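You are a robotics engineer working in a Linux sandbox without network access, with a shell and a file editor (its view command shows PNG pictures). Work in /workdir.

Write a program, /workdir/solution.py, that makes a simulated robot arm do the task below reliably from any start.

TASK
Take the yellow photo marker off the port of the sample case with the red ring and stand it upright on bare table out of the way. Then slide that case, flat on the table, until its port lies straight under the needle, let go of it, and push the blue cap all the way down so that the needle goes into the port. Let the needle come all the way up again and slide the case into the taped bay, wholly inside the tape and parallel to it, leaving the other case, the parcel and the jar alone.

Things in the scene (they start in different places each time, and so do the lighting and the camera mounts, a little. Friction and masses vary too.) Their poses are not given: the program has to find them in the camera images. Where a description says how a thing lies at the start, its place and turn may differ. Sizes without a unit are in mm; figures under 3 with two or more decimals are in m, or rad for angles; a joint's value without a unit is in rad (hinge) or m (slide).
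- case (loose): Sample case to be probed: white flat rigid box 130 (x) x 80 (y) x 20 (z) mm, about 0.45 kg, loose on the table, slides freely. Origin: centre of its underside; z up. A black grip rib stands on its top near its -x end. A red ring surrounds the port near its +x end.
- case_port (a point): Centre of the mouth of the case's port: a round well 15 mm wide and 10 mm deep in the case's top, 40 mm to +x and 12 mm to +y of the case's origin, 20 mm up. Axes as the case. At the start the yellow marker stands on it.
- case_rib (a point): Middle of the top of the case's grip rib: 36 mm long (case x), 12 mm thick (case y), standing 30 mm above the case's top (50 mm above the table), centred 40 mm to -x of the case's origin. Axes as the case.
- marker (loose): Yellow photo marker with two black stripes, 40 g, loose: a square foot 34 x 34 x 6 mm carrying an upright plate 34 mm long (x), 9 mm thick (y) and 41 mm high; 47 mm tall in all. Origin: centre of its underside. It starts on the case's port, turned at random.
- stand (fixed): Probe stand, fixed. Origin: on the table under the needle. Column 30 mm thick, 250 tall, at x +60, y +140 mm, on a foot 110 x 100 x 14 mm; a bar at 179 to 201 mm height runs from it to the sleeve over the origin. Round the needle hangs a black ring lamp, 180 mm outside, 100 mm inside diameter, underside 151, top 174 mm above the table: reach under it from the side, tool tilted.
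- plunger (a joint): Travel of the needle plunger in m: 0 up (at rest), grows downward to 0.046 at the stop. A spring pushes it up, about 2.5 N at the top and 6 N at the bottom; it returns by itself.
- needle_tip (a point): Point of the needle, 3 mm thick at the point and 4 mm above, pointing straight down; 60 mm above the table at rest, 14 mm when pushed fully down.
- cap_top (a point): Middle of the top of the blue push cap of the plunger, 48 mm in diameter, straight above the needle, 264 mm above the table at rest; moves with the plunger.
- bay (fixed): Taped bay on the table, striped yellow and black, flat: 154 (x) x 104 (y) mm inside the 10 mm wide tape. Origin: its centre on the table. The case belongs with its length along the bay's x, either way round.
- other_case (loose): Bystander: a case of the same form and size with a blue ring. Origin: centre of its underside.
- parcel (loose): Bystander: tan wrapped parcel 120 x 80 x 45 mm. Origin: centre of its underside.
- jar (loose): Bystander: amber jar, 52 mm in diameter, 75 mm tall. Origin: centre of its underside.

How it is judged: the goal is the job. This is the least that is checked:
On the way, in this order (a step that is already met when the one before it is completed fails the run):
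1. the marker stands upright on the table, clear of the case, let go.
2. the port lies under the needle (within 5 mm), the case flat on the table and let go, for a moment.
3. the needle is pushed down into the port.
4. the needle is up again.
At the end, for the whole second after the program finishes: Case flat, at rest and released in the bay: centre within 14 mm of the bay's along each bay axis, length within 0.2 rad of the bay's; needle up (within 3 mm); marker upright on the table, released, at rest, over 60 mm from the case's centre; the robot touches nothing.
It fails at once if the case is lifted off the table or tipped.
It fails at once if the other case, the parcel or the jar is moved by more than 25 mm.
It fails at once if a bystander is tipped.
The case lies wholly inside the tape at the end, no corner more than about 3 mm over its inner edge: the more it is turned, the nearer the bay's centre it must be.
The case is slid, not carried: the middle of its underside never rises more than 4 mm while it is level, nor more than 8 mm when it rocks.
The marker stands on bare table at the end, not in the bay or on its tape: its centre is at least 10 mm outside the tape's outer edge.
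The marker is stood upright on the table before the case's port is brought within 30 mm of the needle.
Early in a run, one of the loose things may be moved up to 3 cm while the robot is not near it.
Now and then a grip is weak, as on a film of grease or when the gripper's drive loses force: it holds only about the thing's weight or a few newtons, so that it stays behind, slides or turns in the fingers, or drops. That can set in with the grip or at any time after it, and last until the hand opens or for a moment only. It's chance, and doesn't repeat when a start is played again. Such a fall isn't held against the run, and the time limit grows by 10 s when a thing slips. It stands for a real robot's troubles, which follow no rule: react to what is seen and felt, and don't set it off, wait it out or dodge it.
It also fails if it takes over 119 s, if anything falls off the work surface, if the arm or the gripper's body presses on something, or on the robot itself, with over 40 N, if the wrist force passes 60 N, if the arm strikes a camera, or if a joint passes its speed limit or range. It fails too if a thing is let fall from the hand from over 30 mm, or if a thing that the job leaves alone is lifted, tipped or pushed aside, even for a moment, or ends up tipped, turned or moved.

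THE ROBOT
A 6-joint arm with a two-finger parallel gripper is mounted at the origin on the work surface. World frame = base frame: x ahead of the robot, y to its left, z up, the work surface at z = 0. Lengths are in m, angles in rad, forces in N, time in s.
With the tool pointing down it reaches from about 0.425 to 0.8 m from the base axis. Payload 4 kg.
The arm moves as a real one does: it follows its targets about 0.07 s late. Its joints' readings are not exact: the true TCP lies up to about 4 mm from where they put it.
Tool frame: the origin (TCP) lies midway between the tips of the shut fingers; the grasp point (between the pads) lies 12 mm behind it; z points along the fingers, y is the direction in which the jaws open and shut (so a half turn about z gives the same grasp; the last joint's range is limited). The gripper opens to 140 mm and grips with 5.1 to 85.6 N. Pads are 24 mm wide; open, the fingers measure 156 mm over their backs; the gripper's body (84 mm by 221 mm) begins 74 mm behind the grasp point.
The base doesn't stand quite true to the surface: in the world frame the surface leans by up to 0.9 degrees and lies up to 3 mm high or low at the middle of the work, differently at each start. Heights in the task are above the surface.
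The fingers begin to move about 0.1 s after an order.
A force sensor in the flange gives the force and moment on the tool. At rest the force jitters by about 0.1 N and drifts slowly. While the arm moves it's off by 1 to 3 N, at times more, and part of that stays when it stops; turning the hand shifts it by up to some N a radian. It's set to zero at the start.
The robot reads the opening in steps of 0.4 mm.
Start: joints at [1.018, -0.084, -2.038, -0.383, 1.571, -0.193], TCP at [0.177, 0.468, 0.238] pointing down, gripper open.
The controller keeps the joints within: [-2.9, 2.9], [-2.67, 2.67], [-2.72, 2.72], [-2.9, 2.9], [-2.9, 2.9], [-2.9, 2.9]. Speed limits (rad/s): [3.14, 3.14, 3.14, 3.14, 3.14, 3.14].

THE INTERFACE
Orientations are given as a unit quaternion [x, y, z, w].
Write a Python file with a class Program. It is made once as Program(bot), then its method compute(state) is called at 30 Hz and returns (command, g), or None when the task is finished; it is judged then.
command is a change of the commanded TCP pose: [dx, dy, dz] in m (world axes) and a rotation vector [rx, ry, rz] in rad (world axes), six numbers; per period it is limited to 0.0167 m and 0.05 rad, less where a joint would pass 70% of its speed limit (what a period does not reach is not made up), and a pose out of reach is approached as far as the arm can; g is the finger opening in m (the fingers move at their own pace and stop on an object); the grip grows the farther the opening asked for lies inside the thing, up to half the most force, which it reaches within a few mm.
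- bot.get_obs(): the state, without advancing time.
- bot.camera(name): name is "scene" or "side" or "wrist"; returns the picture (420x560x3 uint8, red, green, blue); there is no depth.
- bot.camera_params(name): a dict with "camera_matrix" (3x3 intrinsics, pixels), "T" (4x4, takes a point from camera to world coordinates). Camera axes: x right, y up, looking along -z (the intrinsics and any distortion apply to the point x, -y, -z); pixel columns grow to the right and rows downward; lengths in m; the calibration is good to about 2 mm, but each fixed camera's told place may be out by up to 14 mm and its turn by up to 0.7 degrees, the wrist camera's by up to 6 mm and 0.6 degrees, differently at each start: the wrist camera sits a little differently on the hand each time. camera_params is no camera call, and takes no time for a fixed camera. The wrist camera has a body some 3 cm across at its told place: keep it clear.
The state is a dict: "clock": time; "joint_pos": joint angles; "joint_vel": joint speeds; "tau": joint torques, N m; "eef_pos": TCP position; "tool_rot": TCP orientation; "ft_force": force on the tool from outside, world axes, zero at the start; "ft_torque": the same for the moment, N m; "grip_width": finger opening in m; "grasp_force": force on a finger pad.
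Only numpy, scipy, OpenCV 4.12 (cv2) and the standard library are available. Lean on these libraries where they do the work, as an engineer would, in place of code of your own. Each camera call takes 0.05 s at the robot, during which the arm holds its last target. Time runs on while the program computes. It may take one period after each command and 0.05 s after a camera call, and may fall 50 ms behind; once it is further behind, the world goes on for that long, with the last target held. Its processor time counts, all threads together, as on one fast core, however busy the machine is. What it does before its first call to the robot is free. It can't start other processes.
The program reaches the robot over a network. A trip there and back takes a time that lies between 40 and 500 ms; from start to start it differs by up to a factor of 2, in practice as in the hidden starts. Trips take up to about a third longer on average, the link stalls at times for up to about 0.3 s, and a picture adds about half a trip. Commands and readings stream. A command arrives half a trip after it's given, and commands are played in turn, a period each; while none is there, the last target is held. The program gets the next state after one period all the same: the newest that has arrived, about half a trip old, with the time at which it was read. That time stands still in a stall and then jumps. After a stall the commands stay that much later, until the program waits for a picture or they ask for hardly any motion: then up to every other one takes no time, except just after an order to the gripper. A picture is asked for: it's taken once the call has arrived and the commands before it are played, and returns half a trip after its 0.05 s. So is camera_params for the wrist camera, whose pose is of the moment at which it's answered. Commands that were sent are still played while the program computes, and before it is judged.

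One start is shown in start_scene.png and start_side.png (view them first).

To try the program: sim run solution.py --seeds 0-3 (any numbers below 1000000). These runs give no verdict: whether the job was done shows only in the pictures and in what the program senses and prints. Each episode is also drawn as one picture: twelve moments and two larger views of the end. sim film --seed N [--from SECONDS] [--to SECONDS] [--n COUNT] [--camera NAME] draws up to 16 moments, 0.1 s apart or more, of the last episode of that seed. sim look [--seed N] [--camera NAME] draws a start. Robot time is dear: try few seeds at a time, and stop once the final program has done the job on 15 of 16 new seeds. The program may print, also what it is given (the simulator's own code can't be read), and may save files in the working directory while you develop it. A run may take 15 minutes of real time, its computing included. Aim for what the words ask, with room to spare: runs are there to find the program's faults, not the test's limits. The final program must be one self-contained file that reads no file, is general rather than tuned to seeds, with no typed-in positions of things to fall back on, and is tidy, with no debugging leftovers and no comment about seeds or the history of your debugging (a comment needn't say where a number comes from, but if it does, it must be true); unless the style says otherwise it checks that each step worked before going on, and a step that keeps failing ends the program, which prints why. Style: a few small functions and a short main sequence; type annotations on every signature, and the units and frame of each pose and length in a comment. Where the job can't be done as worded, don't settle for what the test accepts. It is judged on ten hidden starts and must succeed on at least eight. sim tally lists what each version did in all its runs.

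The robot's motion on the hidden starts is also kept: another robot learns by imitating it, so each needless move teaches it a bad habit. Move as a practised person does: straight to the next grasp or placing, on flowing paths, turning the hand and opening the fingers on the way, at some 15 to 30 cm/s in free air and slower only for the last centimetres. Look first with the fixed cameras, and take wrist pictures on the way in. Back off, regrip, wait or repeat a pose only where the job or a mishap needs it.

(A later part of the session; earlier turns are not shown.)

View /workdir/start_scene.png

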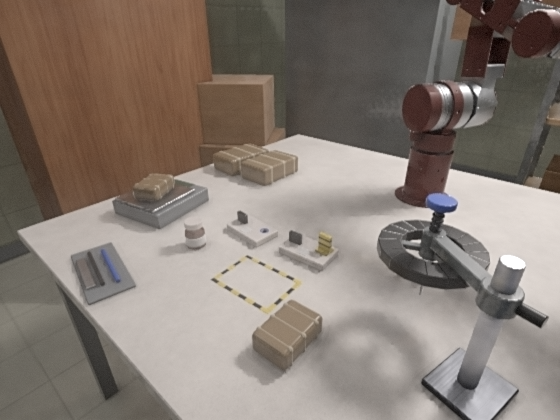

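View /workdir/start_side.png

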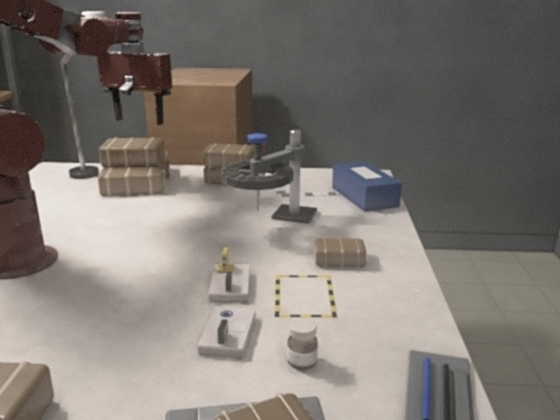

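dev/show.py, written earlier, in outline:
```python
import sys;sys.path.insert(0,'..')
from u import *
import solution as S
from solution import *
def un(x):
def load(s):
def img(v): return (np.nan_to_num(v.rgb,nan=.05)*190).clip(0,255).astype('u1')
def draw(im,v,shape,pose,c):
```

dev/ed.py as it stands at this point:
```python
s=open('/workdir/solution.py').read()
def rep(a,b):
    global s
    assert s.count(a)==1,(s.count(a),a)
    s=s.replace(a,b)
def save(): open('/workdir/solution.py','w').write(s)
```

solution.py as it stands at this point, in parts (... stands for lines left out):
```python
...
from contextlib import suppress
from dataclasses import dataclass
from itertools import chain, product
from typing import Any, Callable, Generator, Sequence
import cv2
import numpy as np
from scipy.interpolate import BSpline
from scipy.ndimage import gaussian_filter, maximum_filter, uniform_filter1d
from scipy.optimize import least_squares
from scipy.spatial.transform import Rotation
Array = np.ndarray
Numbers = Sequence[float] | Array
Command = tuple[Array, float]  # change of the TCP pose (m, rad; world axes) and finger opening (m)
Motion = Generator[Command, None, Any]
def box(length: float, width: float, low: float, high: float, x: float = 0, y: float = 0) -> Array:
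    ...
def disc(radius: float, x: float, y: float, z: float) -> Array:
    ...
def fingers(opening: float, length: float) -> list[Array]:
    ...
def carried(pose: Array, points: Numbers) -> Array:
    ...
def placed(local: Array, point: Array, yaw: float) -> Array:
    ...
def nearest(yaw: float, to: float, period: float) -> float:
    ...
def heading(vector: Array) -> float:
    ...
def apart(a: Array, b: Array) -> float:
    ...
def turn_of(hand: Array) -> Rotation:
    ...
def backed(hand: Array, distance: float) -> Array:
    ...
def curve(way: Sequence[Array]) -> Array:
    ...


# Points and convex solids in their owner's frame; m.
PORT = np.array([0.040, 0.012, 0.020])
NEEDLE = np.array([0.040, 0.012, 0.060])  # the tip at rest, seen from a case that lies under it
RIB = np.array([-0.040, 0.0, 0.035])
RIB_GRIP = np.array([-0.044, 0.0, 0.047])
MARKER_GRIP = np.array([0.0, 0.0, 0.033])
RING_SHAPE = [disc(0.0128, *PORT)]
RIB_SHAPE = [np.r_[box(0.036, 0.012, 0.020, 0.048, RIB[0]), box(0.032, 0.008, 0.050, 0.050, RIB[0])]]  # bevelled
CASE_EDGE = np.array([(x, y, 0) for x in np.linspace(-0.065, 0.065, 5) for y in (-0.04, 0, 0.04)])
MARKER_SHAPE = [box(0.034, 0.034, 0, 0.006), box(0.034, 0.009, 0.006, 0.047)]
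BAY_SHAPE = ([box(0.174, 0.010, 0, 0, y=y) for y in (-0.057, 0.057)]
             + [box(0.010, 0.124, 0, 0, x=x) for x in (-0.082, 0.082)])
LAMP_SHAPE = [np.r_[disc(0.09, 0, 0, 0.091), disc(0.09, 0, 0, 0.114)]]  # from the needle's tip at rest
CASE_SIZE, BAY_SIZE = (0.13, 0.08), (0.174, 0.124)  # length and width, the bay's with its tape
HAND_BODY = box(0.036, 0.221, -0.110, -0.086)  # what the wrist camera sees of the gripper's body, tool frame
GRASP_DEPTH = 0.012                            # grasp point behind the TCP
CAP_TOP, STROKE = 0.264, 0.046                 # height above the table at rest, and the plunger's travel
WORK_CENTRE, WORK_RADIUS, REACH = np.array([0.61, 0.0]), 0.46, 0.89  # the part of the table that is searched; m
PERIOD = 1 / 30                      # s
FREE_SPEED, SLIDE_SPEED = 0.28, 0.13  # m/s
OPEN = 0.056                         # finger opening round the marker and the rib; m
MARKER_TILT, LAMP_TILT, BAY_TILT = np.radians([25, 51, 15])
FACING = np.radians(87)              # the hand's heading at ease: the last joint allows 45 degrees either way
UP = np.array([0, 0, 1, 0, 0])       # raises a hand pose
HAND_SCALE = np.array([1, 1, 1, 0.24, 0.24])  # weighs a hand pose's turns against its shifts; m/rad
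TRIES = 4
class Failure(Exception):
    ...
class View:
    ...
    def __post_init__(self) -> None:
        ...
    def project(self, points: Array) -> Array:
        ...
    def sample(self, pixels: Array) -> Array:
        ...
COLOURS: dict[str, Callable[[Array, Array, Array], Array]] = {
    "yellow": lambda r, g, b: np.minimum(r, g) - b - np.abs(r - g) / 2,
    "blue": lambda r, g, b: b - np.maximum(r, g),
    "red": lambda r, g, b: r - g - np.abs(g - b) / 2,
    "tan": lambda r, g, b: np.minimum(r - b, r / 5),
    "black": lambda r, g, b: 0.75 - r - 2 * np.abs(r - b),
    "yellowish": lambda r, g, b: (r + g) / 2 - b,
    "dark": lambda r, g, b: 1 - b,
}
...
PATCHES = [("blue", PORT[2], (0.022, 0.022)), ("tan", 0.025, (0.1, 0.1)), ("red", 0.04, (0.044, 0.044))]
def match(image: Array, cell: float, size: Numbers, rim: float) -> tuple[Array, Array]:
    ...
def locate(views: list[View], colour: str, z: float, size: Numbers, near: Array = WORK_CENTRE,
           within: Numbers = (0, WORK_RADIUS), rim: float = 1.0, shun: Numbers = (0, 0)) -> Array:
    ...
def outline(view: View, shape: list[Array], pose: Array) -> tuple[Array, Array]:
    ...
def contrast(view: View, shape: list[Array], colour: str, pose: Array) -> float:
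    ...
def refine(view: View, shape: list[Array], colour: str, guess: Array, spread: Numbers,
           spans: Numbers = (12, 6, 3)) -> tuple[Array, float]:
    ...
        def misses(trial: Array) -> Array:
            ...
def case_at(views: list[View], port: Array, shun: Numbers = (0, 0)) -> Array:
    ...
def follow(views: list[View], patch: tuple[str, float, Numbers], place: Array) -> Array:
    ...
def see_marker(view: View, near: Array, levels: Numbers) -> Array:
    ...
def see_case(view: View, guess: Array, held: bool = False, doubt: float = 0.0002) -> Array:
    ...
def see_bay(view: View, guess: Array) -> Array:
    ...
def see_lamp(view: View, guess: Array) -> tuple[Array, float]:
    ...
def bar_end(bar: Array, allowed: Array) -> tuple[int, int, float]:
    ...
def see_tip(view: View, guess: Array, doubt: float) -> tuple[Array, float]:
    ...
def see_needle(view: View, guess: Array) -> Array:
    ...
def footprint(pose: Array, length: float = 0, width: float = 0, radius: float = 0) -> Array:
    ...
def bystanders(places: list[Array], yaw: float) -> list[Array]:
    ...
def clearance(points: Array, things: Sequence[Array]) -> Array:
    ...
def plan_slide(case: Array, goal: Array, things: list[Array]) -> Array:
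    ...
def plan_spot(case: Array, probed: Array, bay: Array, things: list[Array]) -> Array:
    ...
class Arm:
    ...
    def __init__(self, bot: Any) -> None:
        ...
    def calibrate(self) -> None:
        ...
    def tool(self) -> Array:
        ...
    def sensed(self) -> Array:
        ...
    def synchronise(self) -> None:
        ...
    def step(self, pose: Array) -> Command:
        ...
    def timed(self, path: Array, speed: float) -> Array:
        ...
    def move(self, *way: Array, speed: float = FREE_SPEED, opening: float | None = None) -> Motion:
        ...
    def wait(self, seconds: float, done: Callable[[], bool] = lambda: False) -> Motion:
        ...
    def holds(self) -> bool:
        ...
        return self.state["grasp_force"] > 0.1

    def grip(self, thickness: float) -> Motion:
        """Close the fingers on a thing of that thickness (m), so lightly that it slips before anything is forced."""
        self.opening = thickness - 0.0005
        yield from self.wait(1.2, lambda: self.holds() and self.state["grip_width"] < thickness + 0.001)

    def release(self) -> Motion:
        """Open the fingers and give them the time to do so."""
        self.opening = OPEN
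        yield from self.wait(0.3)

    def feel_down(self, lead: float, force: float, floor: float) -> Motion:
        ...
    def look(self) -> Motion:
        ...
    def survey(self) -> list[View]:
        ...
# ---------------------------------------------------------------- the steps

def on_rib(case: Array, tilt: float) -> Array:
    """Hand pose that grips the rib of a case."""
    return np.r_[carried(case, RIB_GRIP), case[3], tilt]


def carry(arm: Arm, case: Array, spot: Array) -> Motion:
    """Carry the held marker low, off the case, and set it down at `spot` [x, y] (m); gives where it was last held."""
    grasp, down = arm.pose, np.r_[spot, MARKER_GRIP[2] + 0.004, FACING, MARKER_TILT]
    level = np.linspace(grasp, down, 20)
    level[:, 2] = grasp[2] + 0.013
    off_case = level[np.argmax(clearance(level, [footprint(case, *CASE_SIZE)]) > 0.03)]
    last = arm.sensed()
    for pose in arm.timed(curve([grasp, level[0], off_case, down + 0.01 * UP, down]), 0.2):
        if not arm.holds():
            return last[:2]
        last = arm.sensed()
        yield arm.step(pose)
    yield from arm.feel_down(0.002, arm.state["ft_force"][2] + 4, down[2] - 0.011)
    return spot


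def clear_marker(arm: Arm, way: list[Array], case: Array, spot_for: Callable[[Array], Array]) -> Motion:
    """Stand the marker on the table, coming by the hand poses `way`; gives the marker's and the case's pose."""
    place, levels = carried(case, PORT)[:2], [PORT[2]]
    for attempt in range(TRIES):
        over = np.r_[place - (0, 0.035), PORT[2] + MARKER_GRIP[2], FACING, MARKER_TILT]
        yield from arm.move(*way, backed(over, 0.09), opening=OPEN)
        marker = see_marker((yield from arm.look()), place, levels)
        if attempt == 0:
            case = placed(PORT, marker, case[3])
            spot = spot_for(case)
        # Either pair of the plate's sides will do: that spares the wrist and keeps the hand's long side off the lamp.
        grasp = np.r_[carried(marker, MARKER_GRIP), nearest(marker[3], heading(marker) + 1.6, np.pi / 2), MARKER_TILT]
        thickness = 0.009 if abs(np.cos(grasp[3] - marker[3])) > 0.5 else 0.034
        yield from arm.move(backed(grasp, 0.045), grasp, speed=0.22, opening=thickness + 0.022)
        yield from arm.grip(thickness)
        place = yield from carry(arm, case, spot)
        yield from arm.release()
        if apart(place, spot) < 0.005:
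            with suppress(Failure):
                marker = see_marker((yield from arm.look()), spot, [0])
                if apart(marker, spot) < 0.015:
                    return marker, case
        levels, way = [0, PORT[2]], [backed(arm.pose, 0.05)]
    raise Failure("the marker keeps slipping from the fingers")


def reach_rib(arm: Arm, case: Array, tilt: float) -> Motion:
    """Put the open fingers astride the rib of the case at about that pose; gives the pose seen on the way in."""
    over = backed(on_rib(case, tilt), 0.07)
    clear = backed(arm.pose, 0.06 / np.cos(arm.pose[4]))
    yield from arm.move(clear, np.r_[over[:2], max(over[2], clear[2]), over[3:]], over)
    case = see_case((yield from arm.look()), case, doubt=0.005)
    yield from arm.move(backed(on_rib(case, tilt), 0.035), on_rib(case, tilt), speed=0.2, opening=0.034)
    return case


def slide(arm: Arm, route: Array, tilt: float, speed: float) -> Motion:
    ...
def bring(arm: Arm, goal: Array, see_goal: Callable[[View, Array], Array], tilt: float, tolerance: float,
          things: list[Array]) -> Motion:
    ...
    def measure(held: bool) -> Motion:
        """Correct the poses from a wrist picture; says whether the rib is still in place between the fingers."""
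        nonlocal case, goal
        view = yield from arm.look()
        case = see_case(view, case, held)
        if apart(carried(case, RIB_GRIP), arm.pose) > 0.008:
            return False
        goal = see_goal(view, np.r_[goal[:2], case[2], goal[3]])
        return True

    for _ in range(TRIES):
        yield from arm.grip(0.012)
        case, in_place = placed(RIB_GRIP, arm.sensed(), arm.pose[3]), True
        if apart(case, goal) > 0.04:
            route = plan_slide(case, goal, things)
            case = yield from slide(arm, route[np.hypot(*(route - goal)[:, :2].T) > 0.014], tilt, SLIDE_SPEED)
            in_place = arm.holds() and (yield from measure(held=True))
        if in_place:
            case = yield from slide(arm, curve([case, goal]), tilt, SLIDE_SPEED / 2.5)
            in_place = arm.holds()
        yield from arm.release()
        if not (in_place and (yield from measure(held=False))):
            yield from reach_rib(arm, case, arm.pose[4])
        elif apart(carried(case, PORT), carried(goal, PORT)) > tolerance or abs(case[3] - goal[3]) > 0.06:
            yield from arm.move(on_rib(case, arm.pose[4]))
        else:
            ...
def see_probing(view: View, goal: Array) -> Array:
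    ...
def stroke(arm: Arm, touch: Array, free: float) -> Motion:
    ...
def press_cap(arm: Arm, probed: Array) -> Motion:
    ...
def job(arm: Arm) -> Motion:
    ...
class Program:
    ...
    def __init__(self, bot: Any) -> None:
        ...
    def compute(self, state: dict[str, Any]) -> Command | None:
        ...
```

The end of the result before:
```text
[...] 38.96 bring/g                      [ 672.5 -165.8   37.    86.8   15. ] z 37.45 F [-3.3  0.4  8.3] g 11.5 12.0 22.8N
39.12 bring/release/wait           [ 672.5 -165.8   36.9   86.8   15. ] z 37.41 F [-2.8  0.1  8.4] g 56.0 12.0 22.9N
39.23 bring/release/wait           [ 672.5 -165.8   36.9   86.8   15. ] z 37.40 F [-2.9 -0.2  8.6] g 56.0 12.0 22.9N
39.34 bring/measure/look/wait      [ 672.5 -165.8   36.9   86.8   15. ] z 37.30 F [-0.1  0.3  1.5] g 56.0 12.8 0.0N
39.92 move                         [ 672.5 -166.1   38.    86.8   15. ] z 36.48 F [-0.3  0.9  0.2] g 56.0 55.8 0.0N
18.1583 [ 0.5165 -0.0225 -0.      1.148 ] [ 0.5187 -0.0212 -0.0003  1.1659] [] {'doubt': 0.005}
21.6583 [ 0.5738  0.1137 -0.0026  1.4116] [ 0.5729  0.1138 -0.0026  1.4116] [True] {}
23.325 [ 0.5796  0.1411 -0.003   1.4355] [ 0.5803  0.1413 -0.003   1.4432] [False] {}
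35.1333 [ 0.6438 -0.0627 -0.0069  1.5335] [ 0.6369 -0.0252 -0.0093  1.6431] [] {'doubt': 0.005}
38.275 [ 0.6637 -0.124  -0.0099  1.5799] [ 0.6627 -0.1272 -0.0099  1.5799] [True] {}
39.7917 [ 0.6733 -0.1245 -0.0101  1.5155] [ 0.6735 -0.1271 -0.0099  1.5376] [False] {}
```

```bash
cd /workdir/dev && cat > t13.py <<'E'
from show import *
for s in sys.argv[1:]:
    C=load(s)['calls']
    cs=[c for c in C if c[0]=='see_case'];b=[c for c in C if c[0]=='see_bay']
    if not b: continue
    line=f'{s} bay z {b[-1][4][2]*1e3:.1f} |'
    for n,t,a,k,r,f in cs:
        if len(a)>2 and a[2]: continue
        v,g=un(a)[:2]
        z=[see_case(v,np.r_[r[:2],z0,r[3]],doubt=.005)[2]*1e3 for z0 in(-.007,0)]
        line+=f'  t{t:.0f} guess {g[2]*1e3:.1f} -> {z[0]:.1f} {z[1]:.1f}'
    print(line)
E
python3 t13.py 1 2 3 4 5 6 7 8 9 10 11 12 13 14 21
python3 - <<'E'
import sys;sys.argv=['x']
from show import *
n,t,a,k,r,f=[c for c in load(21)['calls'] if c[0]=='see_case'][3]
v=un(a)[0];out=[]
for z in (r[2],0):
    p=see_case(v,np.r_[r[:2],z,r[3]]);K=4
    im=cv2.resize(img(v)[:220,180:380],None,fx=K,fy=K,interpolation=cv2.INTER_CUBIC)
    for s in CASE_SHAPE+[box(.13,.08,.02,.02)]: cv2.polylines(im,[((cv2.convexHull(v.project(carried(p,s)).astype('f4'))-(180,0)+.5)*K).astype('i4')],True,(0,255,0),1)
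    out.append(im)
sheet(out,2)
E
```

View /workdir/m0.png

```text
1 bay z 1.2 |  t12 guess -0.0 -> -1.7 -1.0  t18 guess -1.7 -> -3.1 -2.1  t34 guess -4.7 -> 1.1 1.2
2 bay z -4.6 |  t13 guess 0.0 -> -2.7 -2.4  t19 guess -1.6 -> -6.5 -5.4  t32 guess -3.6 -> -5.3 -5.3
Traceback (most recent call last):
  File "/workdir/dev/t13.py", line 10, in <module>
    z=[see_case(v,np.r_[r[:2],z0,r[3]],doubt=.005)[2]*1e3 for z0 in(-.007,0)]
                        ~^^^^
TypeError: 'NoneType' object is not subscriptable
```

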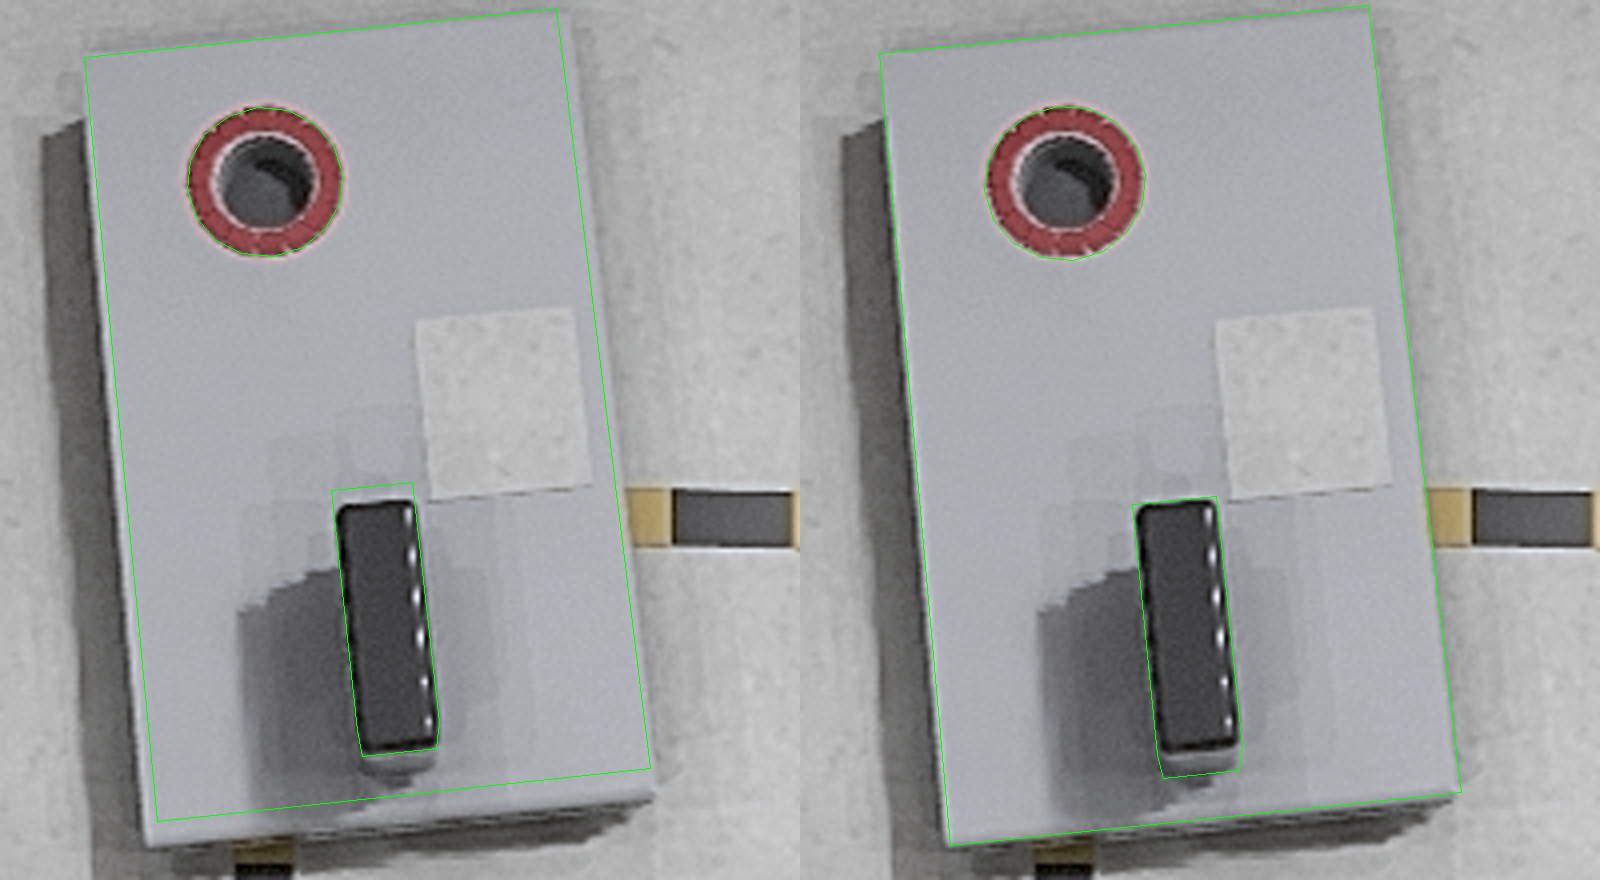

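```bash
cd /workdir/dev && python3 - <<'E'
import ed
from ed import rep,save
rep('MARKER_GRIP = np.array([0.0, 0.0, 0.033])','MARKER_GRIP = np.array([0.0, 0.0, 0.040])')
rep('''    def release(self) -> Motion:''','''    def while_held(self, motion: Motion) -> Motion:
        """Play a motion, but stop if the fingers turn out empty; gives the hand pose last read with the thing held."""
        last = self.sensed()
        for command in motion:
            yield command
            yield from self.wait(0.6, self.holds)
            if not self.holds():
                break
            last = self.sensed()
        return last

    def release(self) -> Motion:''')
a=ed.s.index('def carry(');b=ed.s.index('def clear_marker')
ed.s=ed.s[:a]+'''def carry(arm: Arm, case: Array, spot: Array) -> Motion:
    """Lift the held marker off the case and set it down at `spot` [x, y] (m); gives where it was last held."""
    grasp, down = arm.pose, np.r_[spot, MARKER_GRIP[2] + 0.004, FACING, MARKER_TILT]
    level = np.linspace(grasp, down, 20)
    level[:, 2] = grasp[2] + 0.02
    off_case = level[np.argmax(clearance(level, [footprint(case, *CASE_SIZE)]) > 0.03)]
    lift = [grasp + 0.014 * UP, grasp + 0.032 * UP]  # straight up: a marker that stays behind is not dragged along
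    last = yield from arm.while_held(arm.move(*lift, off_case, down + 0.012 * UP, down, speed=0.2))
    if arm.holds():
        last = yield from arm.while_held(arm.feel_down(0.002, arm.state["ft_force"][2] + 4, down[2] - 0.012))
    return last[:2]


'''+ed.s[b:]
rep('''            spot = spot_for(case)
''','''            spot = spot_for(case)
        elif marker[2] < PORT[2] / 2 and apart(marker, spot) < 0.015:
            return marker, case
''')
rep('''        yield from arm.release()
        if apart(place, spot) < 0.005:
            with suppress(Failure):
                marker = see_marker((yield from arm.look()), spot, [0])
                if apart(marker, spot) < 0.015:
                    return marker, case
        levels, way''','''        if arm.holds():
            yield from arm.release()
            with suppress(Failure):
                marker = see_marker((yield from arm.look()), spot, [0])
                if apart(marker, spot) < 0.015:
                    return marker, case
        else:
            arm.opening += 0.006  # no wider until the hand is up: the marker may stand beside a finger
        levels, way''')
rep('''    over = backed(on_rib(case, tilt), 0.07)
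''','''    case = case * (1, 1, 0, 1)  # at the table's nominal height until the picture tells better
    over = backed(on_rib(case, tilt), 0.07)
''')
save()
E
echo "[('carry',1,0,0.75),('slide',1,25,0.8)]" > FAULT; ./gof.sh 20 | cut -c1-170
echo "[('carry',1,17,0),('slide',2,3,5)]" > FAULT; ./gof.sh 22 | cut -c1-170; python3 show.py 20 22
```

View /workdir/m0.png

```text
seed 20: ran (49.09 s, 0.58 s of it while the program computed)
  peaks (forces smoothed over 0.04 s; joint_speed as a share of its limit): {'wrist_N': 12.85, 'joint_speed': 0.67}
  printed:
    mount (array([-0.0001,  0.    , -0.0016, -0.0026]), np.float64(0.5972222222222222))
      1.5 bystanders 0.00s [[0.538, -0.331, 1.13], [0.817, 0.08, 0.0], [0.668, -0.334, 0.0]] []
      5.5 see_marker 0.25s [ 0.4908 -0.0472  0.02    1.5668] [1.0, 0.98, 0.98, 0.47, 0.46, 0.42]
      5.5 plan_spot 0.07s [ 0.4208 -0.1372] []
    FAULT ('carry', 1, 0, 0.75) 7.3
     10.0 see_marker 0.40s [ 0.4896 -0.0472  0.02    1.561 ] [0.98, 0.98, 0.96, 0.83, 0.74, 0.7, 0.62, 0.59, 0.58, 0.54, 0.54, 0.52]
     14.0 felt True z 40.4
     14.9 see_marker 0.17s [ 0.4223 -0.137  -0.0001  1.5244] [0.95, 0.93, 0.62, 0.24, 0.21, 0.21]
     16.9 see_case 0.12s [ 0.5162 -0.0761 -0.0056  1.9423] [0.9, 0.82]
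    FAULT ('slide', 1, 25, 0.8) 19.1
     21.2 see_case 0.03s [ 0.6009  0.0999 -0.0087  1.4509] [1.0]
     22.8 see_case 0.10s [ 0.6035  0.0982 -0.0059  1.4946] [1.0, 0.96]
     26.1 see_case 0.09s [ 0.6121  0.1252 -0.0066  1.4253] [1.0, 0.93]
     26.1 see_needle 0.19s [0.6146 0.175  0.0534] [0.75, 0.75, 0.7]
     28.6 see_case 0.10s [ 0.6205  0.1345 -0.0073  1.4234] [1.0, 0.96]
     28.6 see_needle 0.18s [0.6142 0.1752 0.0527] [0.68, 0.67, 0.62]
     32.4 felt True z 231.1
    PRESS 45.8
     36.2 bystanders 0.00s [[0.536, -0.33, 1.13], [0.82, 0.082, 0.0], [0.668, -0.337, 0.0]] []
     40.3 see_case 0.03s [ 0.6803 -0.1131 -0.0095  1.5612] [1.0]
     40.3 see_bay 0.14s [ 0.6851 -0.1286  0.      1.5707] [0.88]
     41.8 see_case 0.12s [ 0.6908 -0.1297 -0.0095  1.6878] [1.0, 0.81]
     43.1 see_case 0.09s [ 0.6911 -0.1329 -0.0011  1.6802] [1.0, 0.98]
     46.1 see_case 0.09s [ 0.6856 -0.1287 -0.0017  1.5723] [0.88, 0.84]
     46.1 see_bay 0.11s [ 0.6856 -0.1291  0.001   1.571 ] [1.0]
seed 20 drawn, picture: /workdir/pics/film_43_20.png
1 run
seed 22: ran (17.33 s, 0.52 s of it while the program computed)
  peaks (forces smoothed over 0.04 s; joint_speed as a share of its limit): {'wrist_N': 5.17, 'joint_speed': 0.44}
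  printed:
    mount (array([-0.0019,  0.0009,  0.003 , -0.0045]), np.float64(0.6142857142857143))
      1.1 bystanders 0.00s [[0.691, -0.096, 1.955], [0.803, 0.04, 0.0], [0.687, -0.302, 0.0]] []
      5.0 see_marker 0.20s [0.5308 0.0355 0.02   1.0054] [0.9, 0.88, 0.86, 0.66, 0.63, 0.63]
      5.0 plan_spot 0.06s [0.6608 0.0655] []
    FAULT ('carry', 1, 17, 0) 7.6
     10.1 see_marker 0.48s [0.6296 0.0246 0.02   2.0659] [0.76, 0.68, 0.6, 0.58, 0.53, 0.52, 0.46, 0.43, 0.41, 0.38, 0.35, 0.26]
     15.2 ! see_marker the marker is not seen standing upright [0.25, 0.25, 0.31, 0.39, 0.4, 0.42, 0.44, 0.44, 0.46, 0.49, 0.53, 0.54]
    Stopped: the marker is not seen standing upright.
seed 22 drawn, picture: /workdir/pics/film_44_22.png
1 run
```

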